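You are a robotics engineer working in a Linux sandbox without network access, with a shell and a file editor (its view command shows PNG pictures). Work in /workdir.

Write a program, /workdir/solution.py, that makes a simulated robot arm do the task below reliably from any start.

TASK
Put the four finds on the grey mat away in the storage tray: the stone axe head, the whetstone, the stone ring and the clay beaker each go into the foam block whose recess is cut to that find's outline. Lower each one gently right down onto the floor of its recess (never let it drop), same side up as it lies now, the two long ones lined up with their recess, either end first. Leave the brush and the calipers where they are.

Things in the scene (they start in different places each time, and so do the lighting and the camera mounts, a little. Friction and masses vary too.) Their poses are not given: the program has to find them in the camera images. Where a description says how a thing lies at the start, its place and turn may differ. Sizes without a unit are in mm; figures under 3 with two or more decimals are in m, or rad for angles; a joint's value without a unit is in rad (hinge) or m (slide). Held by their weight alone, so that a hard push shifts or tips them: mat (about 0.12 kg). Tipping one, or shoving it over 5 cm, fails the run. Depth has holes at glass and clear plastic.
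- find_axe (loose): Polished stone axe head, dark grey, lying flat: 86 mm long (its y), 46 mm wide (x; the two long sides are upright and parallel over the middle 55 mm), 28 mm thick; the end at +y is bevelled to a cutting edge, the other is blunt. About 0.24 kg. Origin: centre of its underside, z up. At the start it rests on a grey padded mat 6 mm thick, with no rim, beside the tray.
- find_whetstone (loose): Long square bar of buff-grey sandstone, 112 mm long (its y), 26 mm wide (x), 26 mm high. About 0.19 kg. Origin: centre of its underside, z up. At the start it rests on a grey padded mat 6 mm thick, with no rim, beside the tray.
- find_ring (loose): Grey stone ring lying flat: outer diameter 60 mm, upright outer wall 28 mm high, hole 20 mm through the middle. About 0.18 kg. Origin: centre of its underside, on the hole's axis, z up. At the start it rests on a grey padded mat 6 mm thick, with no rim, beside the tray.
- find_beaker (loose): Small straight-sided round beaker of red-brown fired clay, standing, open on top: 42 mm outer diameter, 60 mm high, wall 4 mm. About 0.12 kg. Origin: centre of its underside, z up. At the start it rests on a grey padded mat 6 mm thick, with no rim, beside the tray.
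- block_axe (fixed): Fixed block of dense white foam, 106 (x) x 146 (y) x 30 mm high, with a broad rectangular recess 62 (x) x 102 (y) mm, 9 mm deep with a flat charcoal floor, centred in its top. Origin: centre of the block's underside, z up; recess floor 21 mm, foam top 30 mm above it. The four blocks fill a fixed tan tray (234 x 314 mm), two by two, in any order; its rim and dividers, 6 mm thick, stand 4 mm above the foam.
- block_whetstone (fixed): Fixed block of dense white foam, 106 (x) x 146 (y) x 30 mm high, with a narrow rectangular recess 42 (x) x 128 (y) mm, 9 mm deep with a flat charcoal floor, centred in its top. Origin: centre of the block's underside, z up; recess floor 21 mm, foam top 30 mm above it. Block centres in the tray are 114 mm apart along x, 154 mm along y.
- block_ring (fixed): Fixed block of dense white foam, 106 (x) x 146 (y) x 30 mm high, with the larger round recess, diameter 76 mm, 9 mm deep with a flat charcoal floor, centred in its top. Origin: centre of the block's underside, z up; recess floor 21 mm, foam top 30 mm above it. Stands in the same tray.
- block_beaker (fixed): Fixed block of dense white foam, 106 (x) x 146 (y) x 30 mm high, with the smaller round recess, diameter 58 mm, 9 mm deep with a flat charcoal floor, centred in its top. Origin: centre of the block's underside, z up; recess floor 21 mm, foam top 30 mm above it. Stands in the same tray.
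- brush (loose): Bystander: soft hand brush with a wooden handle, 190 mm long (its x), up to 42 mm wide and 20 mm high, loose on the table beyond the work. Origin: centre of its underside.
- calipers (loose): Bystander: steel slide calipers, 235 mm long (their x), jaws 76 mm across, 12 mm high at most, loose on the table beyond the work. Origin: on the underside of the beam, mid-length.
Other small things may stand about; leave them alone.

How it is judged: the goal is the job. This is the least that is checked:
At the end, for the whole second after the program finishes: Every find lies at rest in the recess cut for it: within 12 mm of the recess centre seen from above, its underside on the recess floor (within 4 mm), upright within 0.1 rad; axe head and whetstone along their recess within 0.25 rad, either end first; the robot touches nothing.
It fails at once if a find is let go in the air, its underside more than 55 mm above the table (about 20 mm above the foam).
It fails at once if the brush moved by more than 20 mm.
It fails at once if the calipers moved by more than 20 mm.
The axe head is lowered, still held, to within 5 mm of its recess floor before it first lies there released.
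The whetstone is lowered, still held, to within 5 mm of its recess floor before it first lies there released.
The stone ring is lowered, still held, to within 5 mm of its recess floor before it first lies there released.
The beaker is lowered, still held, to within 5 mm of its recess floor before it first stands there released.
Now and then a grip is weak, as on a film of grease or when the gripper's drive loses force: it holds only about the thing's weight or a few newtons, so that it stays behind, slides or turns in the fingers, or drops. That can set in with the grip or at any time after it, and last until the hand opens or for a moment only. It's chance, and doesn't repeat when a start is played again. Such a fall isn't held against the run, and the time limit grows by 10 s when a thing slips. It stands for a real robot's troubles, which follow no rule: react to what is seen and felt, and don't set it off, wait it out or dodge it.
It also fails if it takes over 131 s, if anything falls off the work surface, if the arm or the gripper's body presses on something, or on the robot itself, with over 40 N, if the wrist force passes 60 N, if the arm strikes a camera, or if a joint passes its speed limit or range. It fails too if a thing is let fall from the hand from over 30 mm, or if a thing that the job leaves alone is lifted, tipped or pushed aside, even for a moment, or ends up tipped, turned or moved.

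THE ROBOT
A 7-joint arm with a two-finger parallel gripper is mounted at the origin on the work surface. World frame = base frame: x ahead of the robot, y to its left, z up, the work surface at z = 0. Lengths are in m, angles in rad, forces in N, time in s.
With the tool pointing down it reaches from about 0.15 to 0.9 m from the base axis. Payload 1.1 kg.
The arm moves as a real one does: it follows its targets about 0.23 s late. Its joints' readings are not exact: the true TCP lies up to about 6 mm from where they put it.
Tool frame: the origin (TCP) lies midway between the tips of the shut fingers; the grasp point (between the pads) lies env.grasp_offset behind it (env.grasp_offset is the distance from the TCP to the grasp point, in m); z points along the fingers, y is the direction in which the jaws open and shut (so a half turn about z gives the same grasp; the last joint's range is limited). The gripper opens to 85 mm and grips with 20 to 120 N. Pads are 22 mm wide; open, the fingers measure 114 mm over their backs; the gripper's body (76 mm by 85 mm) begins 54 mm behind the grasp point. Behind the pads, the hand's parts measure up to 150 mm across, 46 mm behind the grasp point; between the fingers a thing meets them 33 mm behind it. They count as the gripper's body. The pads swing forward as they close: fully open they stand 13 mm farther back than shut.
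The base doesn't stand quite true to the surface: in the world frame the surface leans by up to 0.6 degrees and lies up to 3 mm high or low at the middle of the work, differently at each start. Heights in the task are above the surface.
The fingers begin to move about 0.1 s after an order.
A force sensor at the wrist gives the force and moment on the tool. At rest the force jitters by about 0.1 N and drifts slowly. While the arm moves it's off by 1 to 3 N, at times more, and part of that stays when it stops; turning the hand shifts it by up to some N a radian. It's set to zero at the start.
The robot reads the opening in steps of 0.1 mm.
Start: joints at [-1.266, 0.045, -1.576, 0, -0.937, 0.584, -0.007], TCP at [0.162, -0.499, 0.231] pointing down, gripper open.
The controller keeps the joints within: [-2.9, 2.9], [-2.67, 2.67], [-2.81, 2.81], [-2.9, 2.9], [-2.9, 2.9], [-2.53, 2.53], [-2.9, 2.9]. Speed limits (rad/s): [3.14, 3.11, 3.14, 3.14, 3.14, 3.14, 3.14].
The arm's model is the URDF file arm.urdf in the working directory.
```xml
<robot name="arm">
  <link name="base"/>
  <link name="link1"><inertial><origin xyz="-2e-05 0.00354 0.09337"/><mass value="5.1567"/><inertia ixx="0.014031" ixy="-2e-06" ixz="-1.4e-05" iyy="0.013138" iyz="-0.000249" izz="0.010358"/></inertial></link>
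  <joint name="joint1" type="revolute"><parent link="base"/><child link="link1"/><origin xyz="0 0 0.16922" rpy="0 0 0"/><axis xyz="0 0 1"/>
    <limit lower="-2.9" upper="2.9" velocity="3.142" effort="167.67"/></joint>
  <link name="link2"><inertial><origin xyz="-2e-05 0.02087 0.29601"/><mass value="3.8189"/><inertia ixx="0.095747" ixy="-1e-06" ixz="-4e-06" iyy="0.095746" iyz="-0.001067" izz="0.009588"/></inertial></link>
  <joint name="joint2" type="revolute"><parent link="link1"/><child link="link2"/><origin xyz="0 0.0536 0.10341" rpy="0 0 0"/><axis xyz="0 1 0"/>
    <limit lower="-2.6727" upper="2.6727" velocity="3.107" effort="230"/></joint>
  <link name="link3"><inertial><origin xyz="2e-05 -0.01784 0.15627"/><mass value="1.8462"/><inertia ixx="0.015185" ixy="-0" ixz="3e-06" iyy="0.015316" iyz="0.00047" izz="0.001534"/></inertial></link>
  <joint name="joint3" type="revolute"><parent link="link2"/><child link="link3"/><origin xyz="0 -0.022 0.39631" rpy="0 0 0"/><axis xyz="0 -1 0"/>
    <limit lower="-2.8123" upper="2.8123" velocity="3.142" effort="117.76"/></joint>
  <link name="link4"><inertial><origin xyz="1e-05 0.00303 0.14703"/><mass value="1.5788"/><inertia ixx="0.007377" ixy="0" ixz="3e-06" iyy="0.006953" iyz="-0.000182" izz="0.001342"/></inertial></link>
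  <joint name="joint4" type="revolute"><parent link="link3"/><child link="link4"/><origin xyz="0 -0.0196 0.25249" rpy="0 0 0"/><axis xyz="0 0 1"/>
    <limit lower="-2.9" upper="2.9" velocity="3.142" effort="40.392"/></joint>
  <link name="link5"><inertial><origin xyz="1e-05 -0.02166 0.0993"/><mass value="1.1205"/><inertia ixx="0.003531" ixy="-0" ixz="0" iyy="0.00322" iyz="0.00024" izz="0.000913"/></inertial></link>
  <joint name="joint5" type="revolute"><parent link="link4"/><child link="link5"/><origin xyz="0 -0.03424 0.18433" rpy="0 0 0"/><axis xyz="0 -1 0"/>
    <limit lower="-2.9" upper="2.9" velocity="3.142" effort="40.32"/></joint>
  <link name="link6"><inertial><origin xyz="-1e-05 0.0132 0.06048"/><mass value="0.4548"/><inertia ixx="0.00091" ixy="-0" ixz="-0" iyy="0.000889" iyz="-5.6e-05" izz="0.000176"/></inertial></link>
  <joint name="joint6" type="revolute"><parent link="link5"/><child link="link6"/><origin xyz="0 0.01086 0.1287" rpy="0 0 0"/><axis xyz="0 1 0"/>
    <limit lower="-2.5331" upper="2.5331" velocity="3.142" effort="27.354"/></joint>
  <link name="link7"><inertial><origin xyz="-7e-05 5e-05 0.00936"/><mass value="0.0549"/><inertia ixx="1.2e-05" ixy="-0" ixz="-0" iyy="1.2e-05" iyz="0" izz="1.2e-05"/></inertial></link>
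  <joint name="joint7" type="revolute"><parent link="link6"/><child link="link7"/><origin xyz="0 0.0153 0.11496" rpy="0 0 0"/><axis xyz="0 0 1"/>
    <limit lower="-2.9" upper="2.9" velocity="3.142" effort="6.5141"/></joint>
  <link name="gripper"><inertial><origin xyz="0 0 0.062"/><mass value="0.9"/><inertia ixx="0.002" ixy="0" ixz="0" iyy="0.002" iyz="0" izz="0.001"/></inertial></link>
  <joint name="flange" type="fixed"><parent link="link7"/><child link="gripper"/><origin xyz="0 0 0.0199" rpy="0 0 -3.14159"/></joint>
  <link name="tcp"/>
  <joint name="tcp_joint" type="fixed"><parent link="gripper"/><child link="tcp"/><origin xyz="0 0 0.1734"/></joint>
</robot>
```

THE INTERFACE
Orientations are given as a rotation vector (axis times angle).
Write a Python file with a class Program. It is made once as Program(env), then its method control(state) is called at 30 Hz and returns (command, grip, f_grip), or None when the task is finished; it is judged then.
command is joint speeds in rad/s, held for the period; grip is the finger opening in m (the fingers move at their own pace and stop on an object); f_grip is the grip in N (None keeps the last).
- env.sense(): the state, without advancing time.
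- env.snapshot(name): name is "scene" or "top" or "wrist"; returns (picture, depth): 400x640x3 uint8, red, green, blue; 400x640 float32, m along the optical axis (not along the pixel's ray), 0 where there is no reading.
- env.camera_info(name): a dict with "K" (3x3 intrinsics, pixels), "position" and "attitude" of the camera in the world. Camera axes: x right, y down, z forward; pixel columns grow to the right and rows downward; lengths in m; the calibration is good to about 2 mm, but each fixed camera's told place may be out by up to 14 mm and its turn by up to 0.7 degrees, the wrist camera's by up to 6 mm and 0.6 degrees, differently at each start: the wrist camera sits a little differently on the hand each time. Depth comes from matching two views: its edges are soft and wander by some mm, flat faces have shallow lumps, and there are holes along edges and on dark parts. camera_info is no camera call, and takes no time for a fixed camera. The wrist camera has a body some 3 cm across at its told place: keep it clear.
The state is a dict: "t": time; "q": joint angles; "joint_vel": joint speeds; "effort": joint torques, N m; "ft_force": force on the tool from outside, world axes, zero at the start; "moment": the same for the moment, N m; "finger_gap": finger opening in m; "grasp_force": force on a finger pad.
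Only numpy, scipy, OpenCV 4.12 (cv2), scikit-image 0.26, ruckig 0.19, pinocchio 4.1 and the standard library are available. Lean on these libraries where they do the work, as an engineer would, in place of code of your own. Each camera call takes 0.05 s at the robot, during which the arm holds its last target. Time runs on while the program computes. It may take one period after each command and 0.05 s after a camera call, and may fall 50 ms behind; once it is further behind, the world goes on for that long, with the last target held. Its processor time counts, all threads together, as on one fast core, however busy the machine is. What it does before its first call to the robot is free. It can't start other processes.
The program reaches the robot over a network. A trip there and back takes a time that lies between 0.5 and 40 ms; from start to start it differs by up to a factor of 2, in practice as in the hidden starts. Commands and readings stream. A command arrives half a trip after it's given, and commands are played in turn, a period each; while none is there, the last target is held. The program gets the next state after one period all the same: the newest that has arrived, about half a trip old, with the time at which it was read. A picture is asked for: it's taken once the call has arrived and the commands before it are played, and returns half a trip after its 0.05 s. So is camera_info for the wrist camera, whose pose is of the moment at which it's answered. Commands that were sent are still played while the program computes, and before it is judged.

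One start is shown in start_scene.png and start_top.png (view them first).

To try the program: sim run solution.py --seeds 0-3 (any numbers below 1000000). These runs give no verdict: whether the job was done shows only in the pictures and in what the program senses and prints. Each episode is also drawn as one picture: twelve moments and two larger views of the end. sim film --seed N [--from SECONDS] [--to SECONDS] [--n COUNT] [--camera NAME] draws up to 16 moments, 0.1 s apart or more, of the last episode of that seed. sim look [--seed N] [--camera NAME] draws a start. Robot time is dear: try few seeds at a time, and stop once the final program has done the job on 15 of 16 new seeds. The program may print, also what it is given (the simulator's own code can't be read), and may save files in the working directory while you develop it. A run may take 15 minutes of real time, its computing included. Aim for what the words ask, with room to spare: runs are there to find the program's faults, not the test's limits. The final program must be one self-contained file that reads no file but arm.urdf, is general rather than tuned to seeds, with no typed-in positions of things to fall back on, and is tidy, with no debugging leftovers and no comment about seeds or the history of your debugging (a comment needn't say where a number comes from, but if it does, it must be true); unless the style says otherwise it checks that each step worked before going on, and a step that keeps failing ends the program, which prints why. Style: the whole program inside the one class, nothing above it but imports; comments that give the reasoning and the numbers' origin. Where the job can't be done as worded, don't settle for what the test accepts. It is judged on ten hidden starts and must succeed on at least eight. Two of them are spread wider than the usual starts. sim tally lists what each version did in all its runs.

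View /workdir/start_scene.png

View /workdir/start_top.png

```bash
cd /workdir; ls -la; sim --help; sim run --help; sim look --help; sim film --help; nproc; which python python3; python3 -c "import cv2,pinocchio,ruckig;print('ok')"
```

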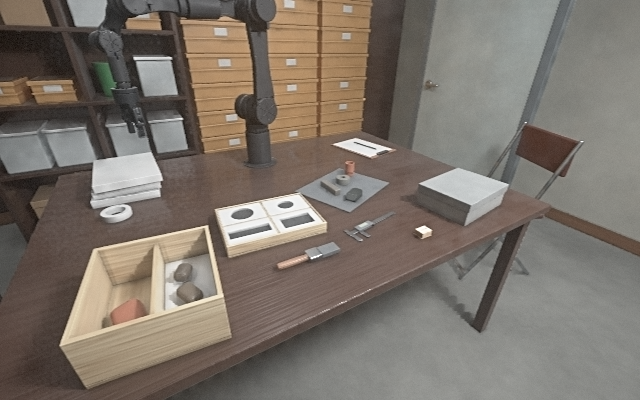

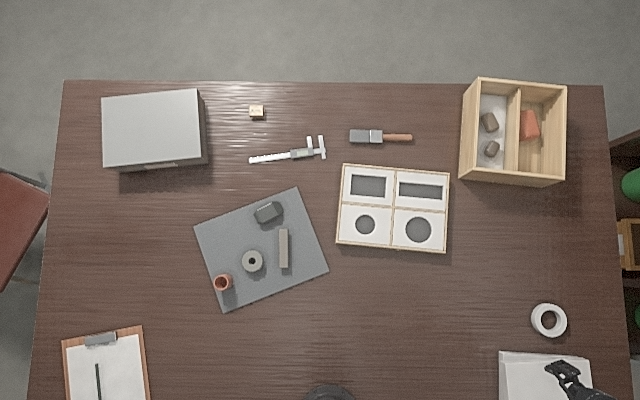

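```text
total 736
drwxr-xr-x  3 agent agent   4096 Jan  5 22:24 .
drwxr-xr-x 23 root  root    4096 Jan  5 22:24 ..
-rw-r--r--  1 agent agent   3468 Jan  1  1970 arm.urdf
drwxr-xr-x  2 agent agent   4096 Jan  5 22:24 pics
-rw-r--r--  1 agent agent 362956 Jan  1  1970 start_scene.png
-rw-r--r--  1 agent agent 369111 Jan  1  1970 start_top.png
usage: sim [-h] {run,look,film,tally} ...

positional arguments:
  {run,look,film,tally}

options:
  -h, --help            show this help message and exit
usage: sim run [-h] [--seeds SEEDS] [--film] program

positional arguments:
  program

options:
  -h, --help     show this help message and exit
  --seeds SEEDS
  --film
usage: sim look [-h] [--seed SEED] [--camera CAMERA]

options:
  -h, --help       show this help message and exit
  --seed SEED
  --camera CAMERA
usage: sim film [-h] [--seed SEED] [--from START] [--to STOP] [--n N]
                [--camera CAMERA]

options:
  -h, --help       show this help message and exit
  --seed SEED
  --from START
  --to STOP
  --n N
  --camera CAMERA
4
/bin/python
/bin/python3
ok
```

```bash
cd /workdir; for s in 1 2 3 4 5 6; do sim look --seed $s --camera top; done; sim look --seed 1 --camera wrist; ls pics; sim tally
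```

```text
picture: /workdir/pics/look_1.png
picture: /workdir/pics/look_2.png
picture: /workdir/pics/look_3.png
picture: /workdir/pics/look_4.png
picture: /workdir/pics/look_5.png
picture: /workdir/pics/look_6.png
picture: /workdir/pics/look_7.png
look_1.png
look_2.png
look_3.png
look_4.png
look_5.png
look_6.png
look_7.png
no runs yet
```

```bash
cd /workdir; python -c "
import cv2,numpy as np
I=[cv2.imread(f'pics/look_{i}.png') for i in range(1,8)];print([i.shape for i in I])
cv2.imwrite('m.png',np.vstack([np.hstack(I[0:2]),np.hstack(I[2:4]),np.hstack(I[4:6])]))"
```

View /workdir/m.png

View /workdir/pics/look_7.png

```text
[(400, 640, 3), (400, 640, 3), (400, 640, 3), (400, 640, 3), (400, 640, 3), (400, 640, 3), (400, 640, 3)]
```

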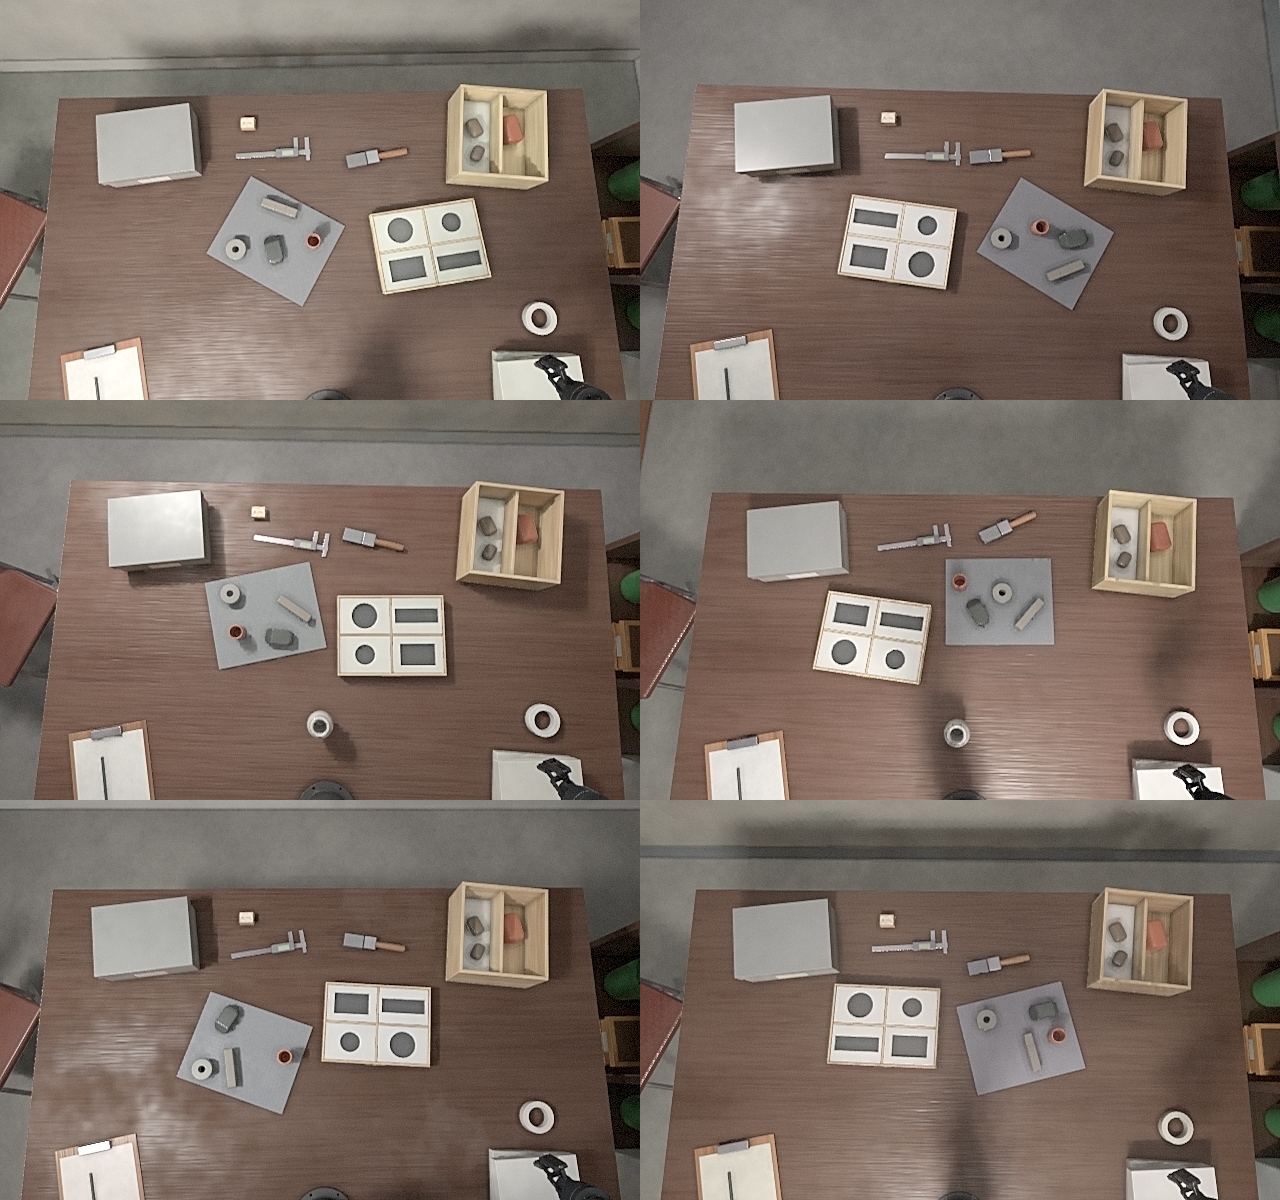

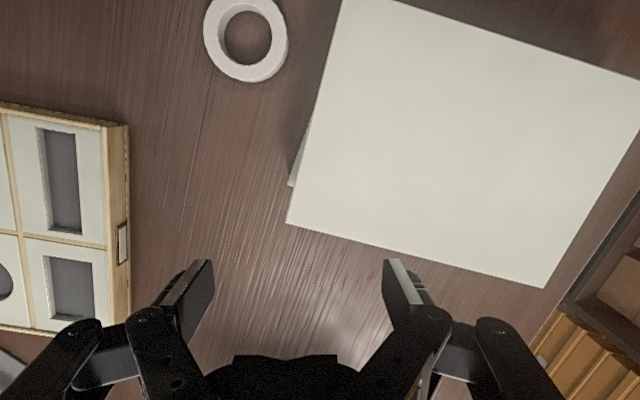

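```bash
cd /workdir; mkdir -p d; cat > probe.py <<'E'
import numpy as np, pickle, time
class Program:
    def __init__(s, env):
        s.env=env
    def control(s, st):
        e=s.env; D={'st':st,'go':e.grasp_offset}
        for n in ('top','scene','wrist'):
            D[n]=(e.snapshot(n),e.camera_info(n)); print(n,D[n][1], e.sense()['t'])
        print(st,e.grasp_offset, [a for a in dir(e) if a[0]!='_'])
        pickle.dump(D,open('/workdir/d/probe.pkl','wb'))
        return None
E
sim run probe.py --seeds 3; cat arm.urdf | head -5
```

```text
seed 3: ran (1.52 s)
  peaks (forces smoothed over 0.04 s; joint_speed as a share of its limit): {'wrist_N': 0.07, 'joint_speed': 0.0}
  printed:
    top {'K': array([[391.26791041,   0.        , 323.33956169],
           [  0.        , 391.26791041, 199.95193981],
           [  0.        ,   0.        ,   1.        ]]), 'position': array([0.438457  , 0.00293928, 1.19274208]), 'attitude': array([-2.16861937,  2.1188996 , -0.14632239])} 0.0583
    scene {'K': array([[293.46455778,   0.        , 322.95140406],
           [  0.        , 293.46455778, 199.5515366 ],
           [  0.        ,   0.        ,   1.        ]]), 'position': array([ 1.37269207, -0.48566637,  0.57207882]), 'attitude': array([-1.91746301, -1.05150239,  0.58165273])} 0.1333
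    wrist {'K': array([[290.42548062,   0.        , 315.78871844],
           [  0.        , 290.42548062, 198.81902314],
           [  0.        ,   0.        ,   1.        ]]), 'position': array([ 0.18134456, -0.57780298,  0.37228178]), 'attitude': array([ 0.47433581, -3.01675201, -0.4857592 ])} 0.2167
    {'t': 0.0, 'q': array([-1.26549252e+00,  4.51982756e-02, -1.57651987e+00,  8.17236685e-05,
           -9.36930490e-01,  5.84398603e-01, -7.49793021e-03]), 'joint_vel': array([ 3.07865504e-04,  8.01260847e-04,  4.14116496e-04, -6.43649151e-04,
            1.87347040e-04,  4.64007831e-05,  8.91959016e-05]), 'effort': array([ -0.23064104, -29.21693731,  26.8235156 ,  -0.76419425,
             1.534328  ,   0.03529937,   0.0410168 ]), 'ft_force': array([0., 0., 0.]), 'moment': array([-0.00369784, -0.00514066, -0.00786097]), 'grasp_force': 0.0, 'finger_gap': 0.08541} 0.0187 ['Unreachable', 'camera_info', 'grasp_offset', 'sense', 'snapshot']
1 run
<robot name="arm">
  <link name="base"/>
  <link name="link1"><inertial><origin xyz="-2e-05 0.00354 0.09337"/><mass value="5.1567"/><inertia ixx="0.014031" ixy="-2e-06" ixz="-1.4e-05" iyy="0.013138" iyz="-0.000249" izz="0.010358"/></inertial></link>
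  <joint name="joint1" type="revolute"><parent link="base"/><child link="link1"/><origin xyz="0 0 0.16922" rpy="0 0 0"/><axis xyz="0 0 1"/>
    <limit lower="-2.9" upper="2.9" velocity="3.142" effort="167.67"/></joint>
```

```bash
cd /workdir; cat > a.py <<'E'
import pickle,numpy as np,cv2,pinocchio as pin
from scipy.spatial.transform import Rotation as R
np.set_printoptions(precision=4,suppress=True)
D=pickle.load(open('d/probe.pkl','rb'))
m=pin.buildModelFromUrdf('arm.urdf');d=m.createData();f=m.getFrameId('tcp')
pin.framesForwardKinematics(m,d,D['st']['q']);T=d.oMf[f].homogeneous;print(T)
for i in range(8):print(d.oMi[i].translation)
c=D['wrist'][1];C=np.eye(4);C[:3,:3]=R.from_rotvec(c['attitude']).as_matrix();C[:3,3]=c['position']
print(np.linalg.inv(T)@C)
o=[]
for n in('top','wrist'):
    (im,z),c=D[n];K=c['K'];v,u=np.mgrid[:400,:640]
    P=np.dstack([(u-K[0,2])/K[0,0]*z,(v-K[1,2])/K[1,1]*z,z])@R.from_rotvec(c['attitude']).as_matrix().T+c['position']
    h=cv2.applyColorMap(np.clip((P[...,2]+.02)/(.1 if n=='top' else .35)*255,0,255).astype('u1'),cv2.COLORMAP_TURBO);h[z==0]=0
    o.append(np.hstack([im[...,::-1],h]))
    if n=='top':print(P[322,320],P[305:340,305:340,2].max())
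cv2.imwrite('m.png',cv2.resize(np.vstack(o),None,fx=1.5,fy=1.5))
E
python a.py
```

View /workdir/m.png

```text
[[ 0.3077 -0.9515 -0.0004  0.1614]
 [-0.9515 -0.3077  0.0014 -0.4991]
 [-0.0015 -0.0001 -1.      0.2306]
 [ 0.      0.      0.      1.    ]]
[0. 0. 0.]
[0.     0.     0.1692]
[0.0511 0.0161 0.2726]
[ 0.0355 -0.0076  0.6685]
[ 0.0926 -0.254   0.6557]
[ 0.1153 -0.4398  0.6463]
[ 0.147  -0.5041  0.5389]
[ 0.1615 -0.4994  0.4239]
[[-0.0009 -0.9499 -0.3125  0.0808]
 [ 1.     -0.0009 -0.0002  0.0053]
 [-0.0001 -0.3125  0.9499 -0.1418]
 [ 0.      0.      0.      1.    ]]
[0.2481 0.0145 0.0081] 1.1927420766820513
```

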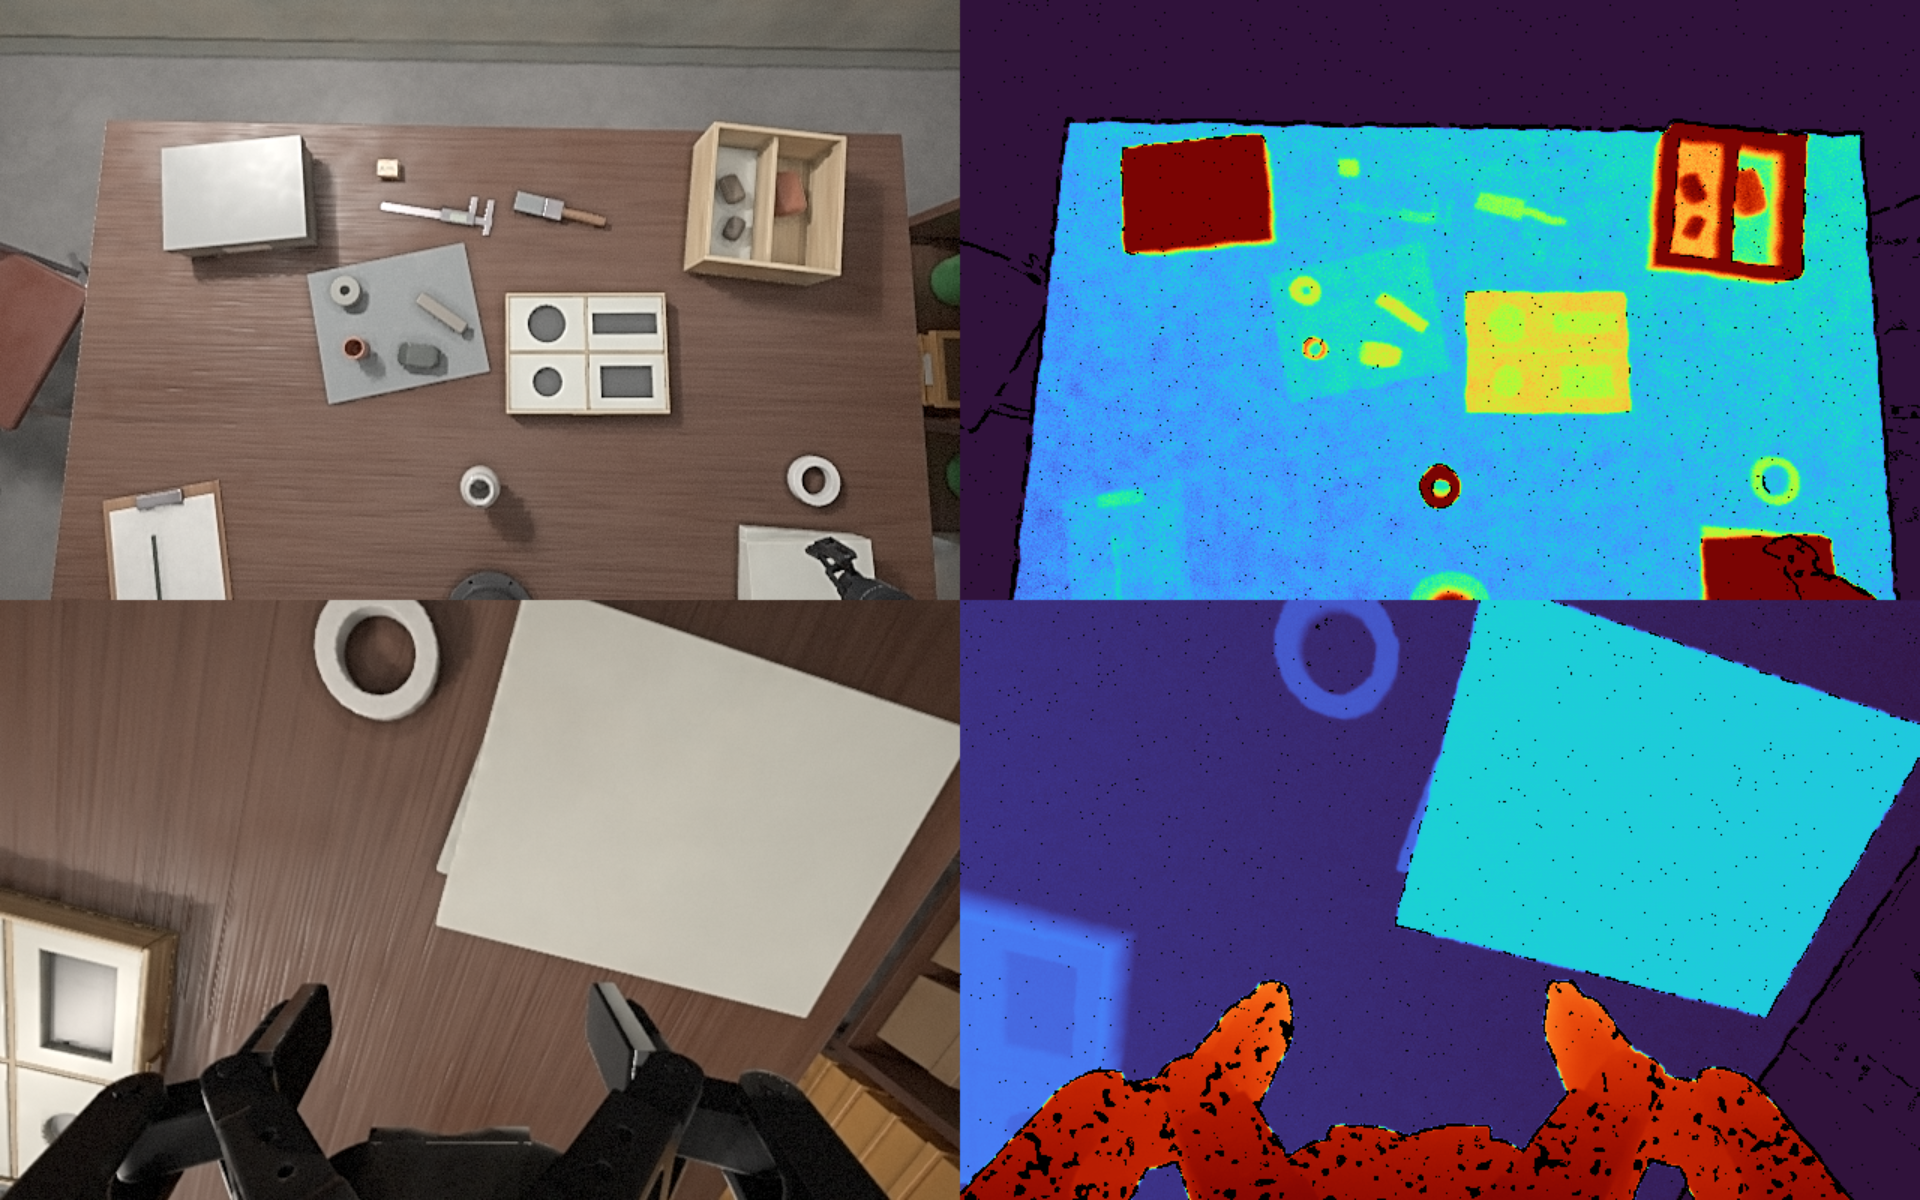

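```bash
cd /workdir; cat > probe2.py <<'E'
import numpy as np, pickle, time, cv2, pinocchio as pin
from scipy.spatial.transform import Rotation as R
from scipy import ndimage as ni
class Program:
    def __init__(s, env):
        s.env=env; s.m=pin.buildModelFromUrdf('arm.urdf'); s.d=s.m.createData(); s.f=s.m.getFrameId('tcp'); s.g=None; s.grip=.085; s.S=[]; s.L=[]
    def control(s, st):
        s.st=st
        if s.g is None: s.q=st['q'].copy(); s.q0=s.q.copy(); s.g=s.run()
        s.L.append((st,s.q.copy()))
        v=next(s.g,None)
        if v is None:
            pickle.dump((s.S,s.L),open('/workdir/d/p2_%d.pkl'%(s.S[0][3]['position'][0]*1e5),'wb')); print(s.S[0][3]['position']); return None
        s.q=s.q+v/30
        return v,s.grip,40
    def fk(s,q):
        pin.framesForwardKinematics(s.m,s.d,q); return s.d.oMf[s.f].copy()
    def ik(s,p,yaw):
        q=s.q.copy(); Rt=R.from_euler('xz',[np.pi,yaw]).as_matrix()
        for i in range(3):
            T=s.fk(q); e=np.r_[p-T.translation,pin.log3(Rt@T.rotation.T)]
            J=pin.computeFrameJacobian(s.m,s.d,q,s.f,pin.LOCAL_WORLD_ALIGNED)
            J=np.vstack([J,[0,0,0,0,1,1,0]]); e=np.r_[e,s.q0[4]+s.q0[5]-q[4]-q[5]]
            q+=np.linalg.solve(J,e)
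        return q
    def move(s,p,yaw,v=.3,stop=None):
        p=np.array(p);p0,y0=s.p,s.yaw; n=int(30*max(.5,1.5*np.linalg.norm(p-p0)/v,abs(yaw-y0)))
        for i in range(1,n+1):
            u=i/n;u=u if stop else u*u*(3-2*u); s.p=p0+(p-p0)*u; s.yaw=y0+(yaw-y0)*u
            yield (s.ik(s.p,s.yaw)-s.q)*30
            if stop and stop(): return
    def wait(s,t):
        for i in range(int(t*30)): yield np.zeros(7)
    def snap(s,tag,n='wrist'):
        im,z=s.env.snapshot(n); c=s.env.camera_info(n); s.S.append((tag,im,z,c,s.env.sense()))
        K=c['K'];v,u=np.mgrid[:400,:640]
        return np.dstack([(u-K[0,2])/K[0,0]*z,(v-K[1,2])/K[1,1]*z,z])@R.from_rotvec(c['attitude']).as_matrix().T+c['position'],z>0
    def run(s):
        T=s.fk(s.q); s.p=T.translation.copy(); s.yaw=np.arctan2(T.rotation[1,0],T.rotation[0,0])
        P,ok=s.snap('top','top'); Q=P[ok&(abs(P[...,2])<.04)][::10]
        A=np.c_[Q[:,:2],np.ones(len(Q))]; w=np.array([0,0,np.median(Q[:,2])])
        for t in(.015,.008,.004,.003,.003):
            k=abs(A@w-Q[:,2])<t; w=np.linalg.lstsq(A[k],Q[k,2],rcond=None)[0]
        h=P[...,2]-P[...,:2]@w[:2]-w[2]; lab,n=ni.label(ok&(h>.018),np.ones((3,3))); B=[]
        for i in range(1,n+1):
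            k=lab==i
            if k.sum()<40: continue
            c,wh,a=cv2.minAreaRect(P[k][:,:2].astype('f4')); a=np.radians(a+(90 if wh[0]<wh[1] else 0)); a=(a+np.pi/2)%np.pi-np.pi/2
            print(np.round(c,3),np.round(sorted(wh),3),np.percentile(h[k],90).round(3))
            if abs(max(wh)-.314)<.02 and abs(min(wh)-.234)<.02 and np.median(h[k])<.04: tray=np.array(c)
            elif max(wh)<.125 and .25<c[0]<.75 and abs(c[1])<.45 and h[k].max()<.08: B.append((np.array(c),a,max(wh)))
        yield from s.wait(.2); s.snap('start')
        yield from s.move([*tray,.23],0); yield from s.wait(.6); s.snap('tray')
        for y in(np.pi/2,-np.pi/2):
            yield from s.move([*tray,.15],y); yield from s.wait(.6); s.snap('tray')
        s.grip=0; yield from s.wait(1.2); s.snap('shut')
        # touch the table beside the tray
        t=tray+[-.16,0]
        yield from s.move([*t,.1],0); yield from s.wait(.6); s.snap('table')
        yield from s.move([*t,.02],0); yield from s.wait(.6); s.snap('table'); f=s.st['ft_force'][2]
        yield from s.move([*t,-.015],0,.012,lambda:s.st['ft_force'][2]-f>3); print('touch',s.st['t'],s.fk(s.st['q']).translation)
        yield from s.move([*t,.13],0); s.grip=.085
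        for c,a,l in B:
            yield from s.move([*c,.12],a); yield from s.wait(.6); s.snap('find')
E
sim run probe2.py --seeds 1-2; ls d
```

```text
seed 1: ran (31.08 s)
  peaks (forces smoothed over 0.04 s; joint_speed as a share of its limit): {'wrist_N': 15.42, 'joint_speed': 0.5}
  printed:
    [ 0.806 -0.531] [0.309 0.313] 0.112
    [0.807 0.557] [0.248 0.322] 0.091
    [0.871 0.249] [0.034 0.041] 0.026
    [ 0.757 -0.144] [0.031 0.085] 0.022
    [ 0.745 -0.083] [0.031 0.034] 0.021
    [0.6  0.15] [0.029 0.109] 0.033
    [ 0.48  -0.296] [0.242 0.326] 0.038
    [0.497 0.047] [0.042 0.048] 0.048
    [0.473 0.167] [0.05  0.083] 0.035
    [0.478 0.276] [0.056 0.062] 0.036
    [ 0.262 -0.599] [0.081 0.091] 0.025
    [ 0.124 -0.512] [0.164 0.174] 0.394
    [ 0.147 -0.64 ] [0.056 0.141] 0.096
    touch 16.5917 [ 0.32025842 -0.29620271 -0.00053757]
    [0.42958025 0.01019801 1.18479923]
seed 2: ran (28.37 s)
  peaks (forces smoothed over 0.04 s; joint_speed as a share of its limit): {'wrist_N': 18.6, 'joint_speed': 0.5}
  printed:
    [ 0.83  -0.549] [0.321 0.321] 0.113
    [0.828 0.541] [0.248 0.317] 0.091
    [0.891 0.233] [0.03  0.038] 0.024
    [ 0.779 -0.099] [0.035 0.041] 0.023
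    [0.511 0.189] [0.243 0.327] 0.038
    [ 0.557 -0.237] [0.049 0.055] 0.055
    [ 0.522 -0.12 ] [0.054 0.063] 0.035
    [ 0.525 -0.335] [0.046 0.083] 0.036
    [ 0.43  -0.309] [0.029 0.115] 0.033
    [ 0.282 -0.617] [0.084 0.086] 0.025
    [ 0.164 -0.611] [0.164 0.324] 0.368
    touch 18.9167 [ 0.35158632  0.18913933 -0.00263232]
    [0.43611013 0.01437272 1.19677262]
seed 1 drawn, picture: /workdir/pics/film_3_1.png
seed 2 drawn, picture: /workdir/pics/film_3_2.png
2 run
p2_42958.pkl
p2_43611.pkl
probe.pkl
```

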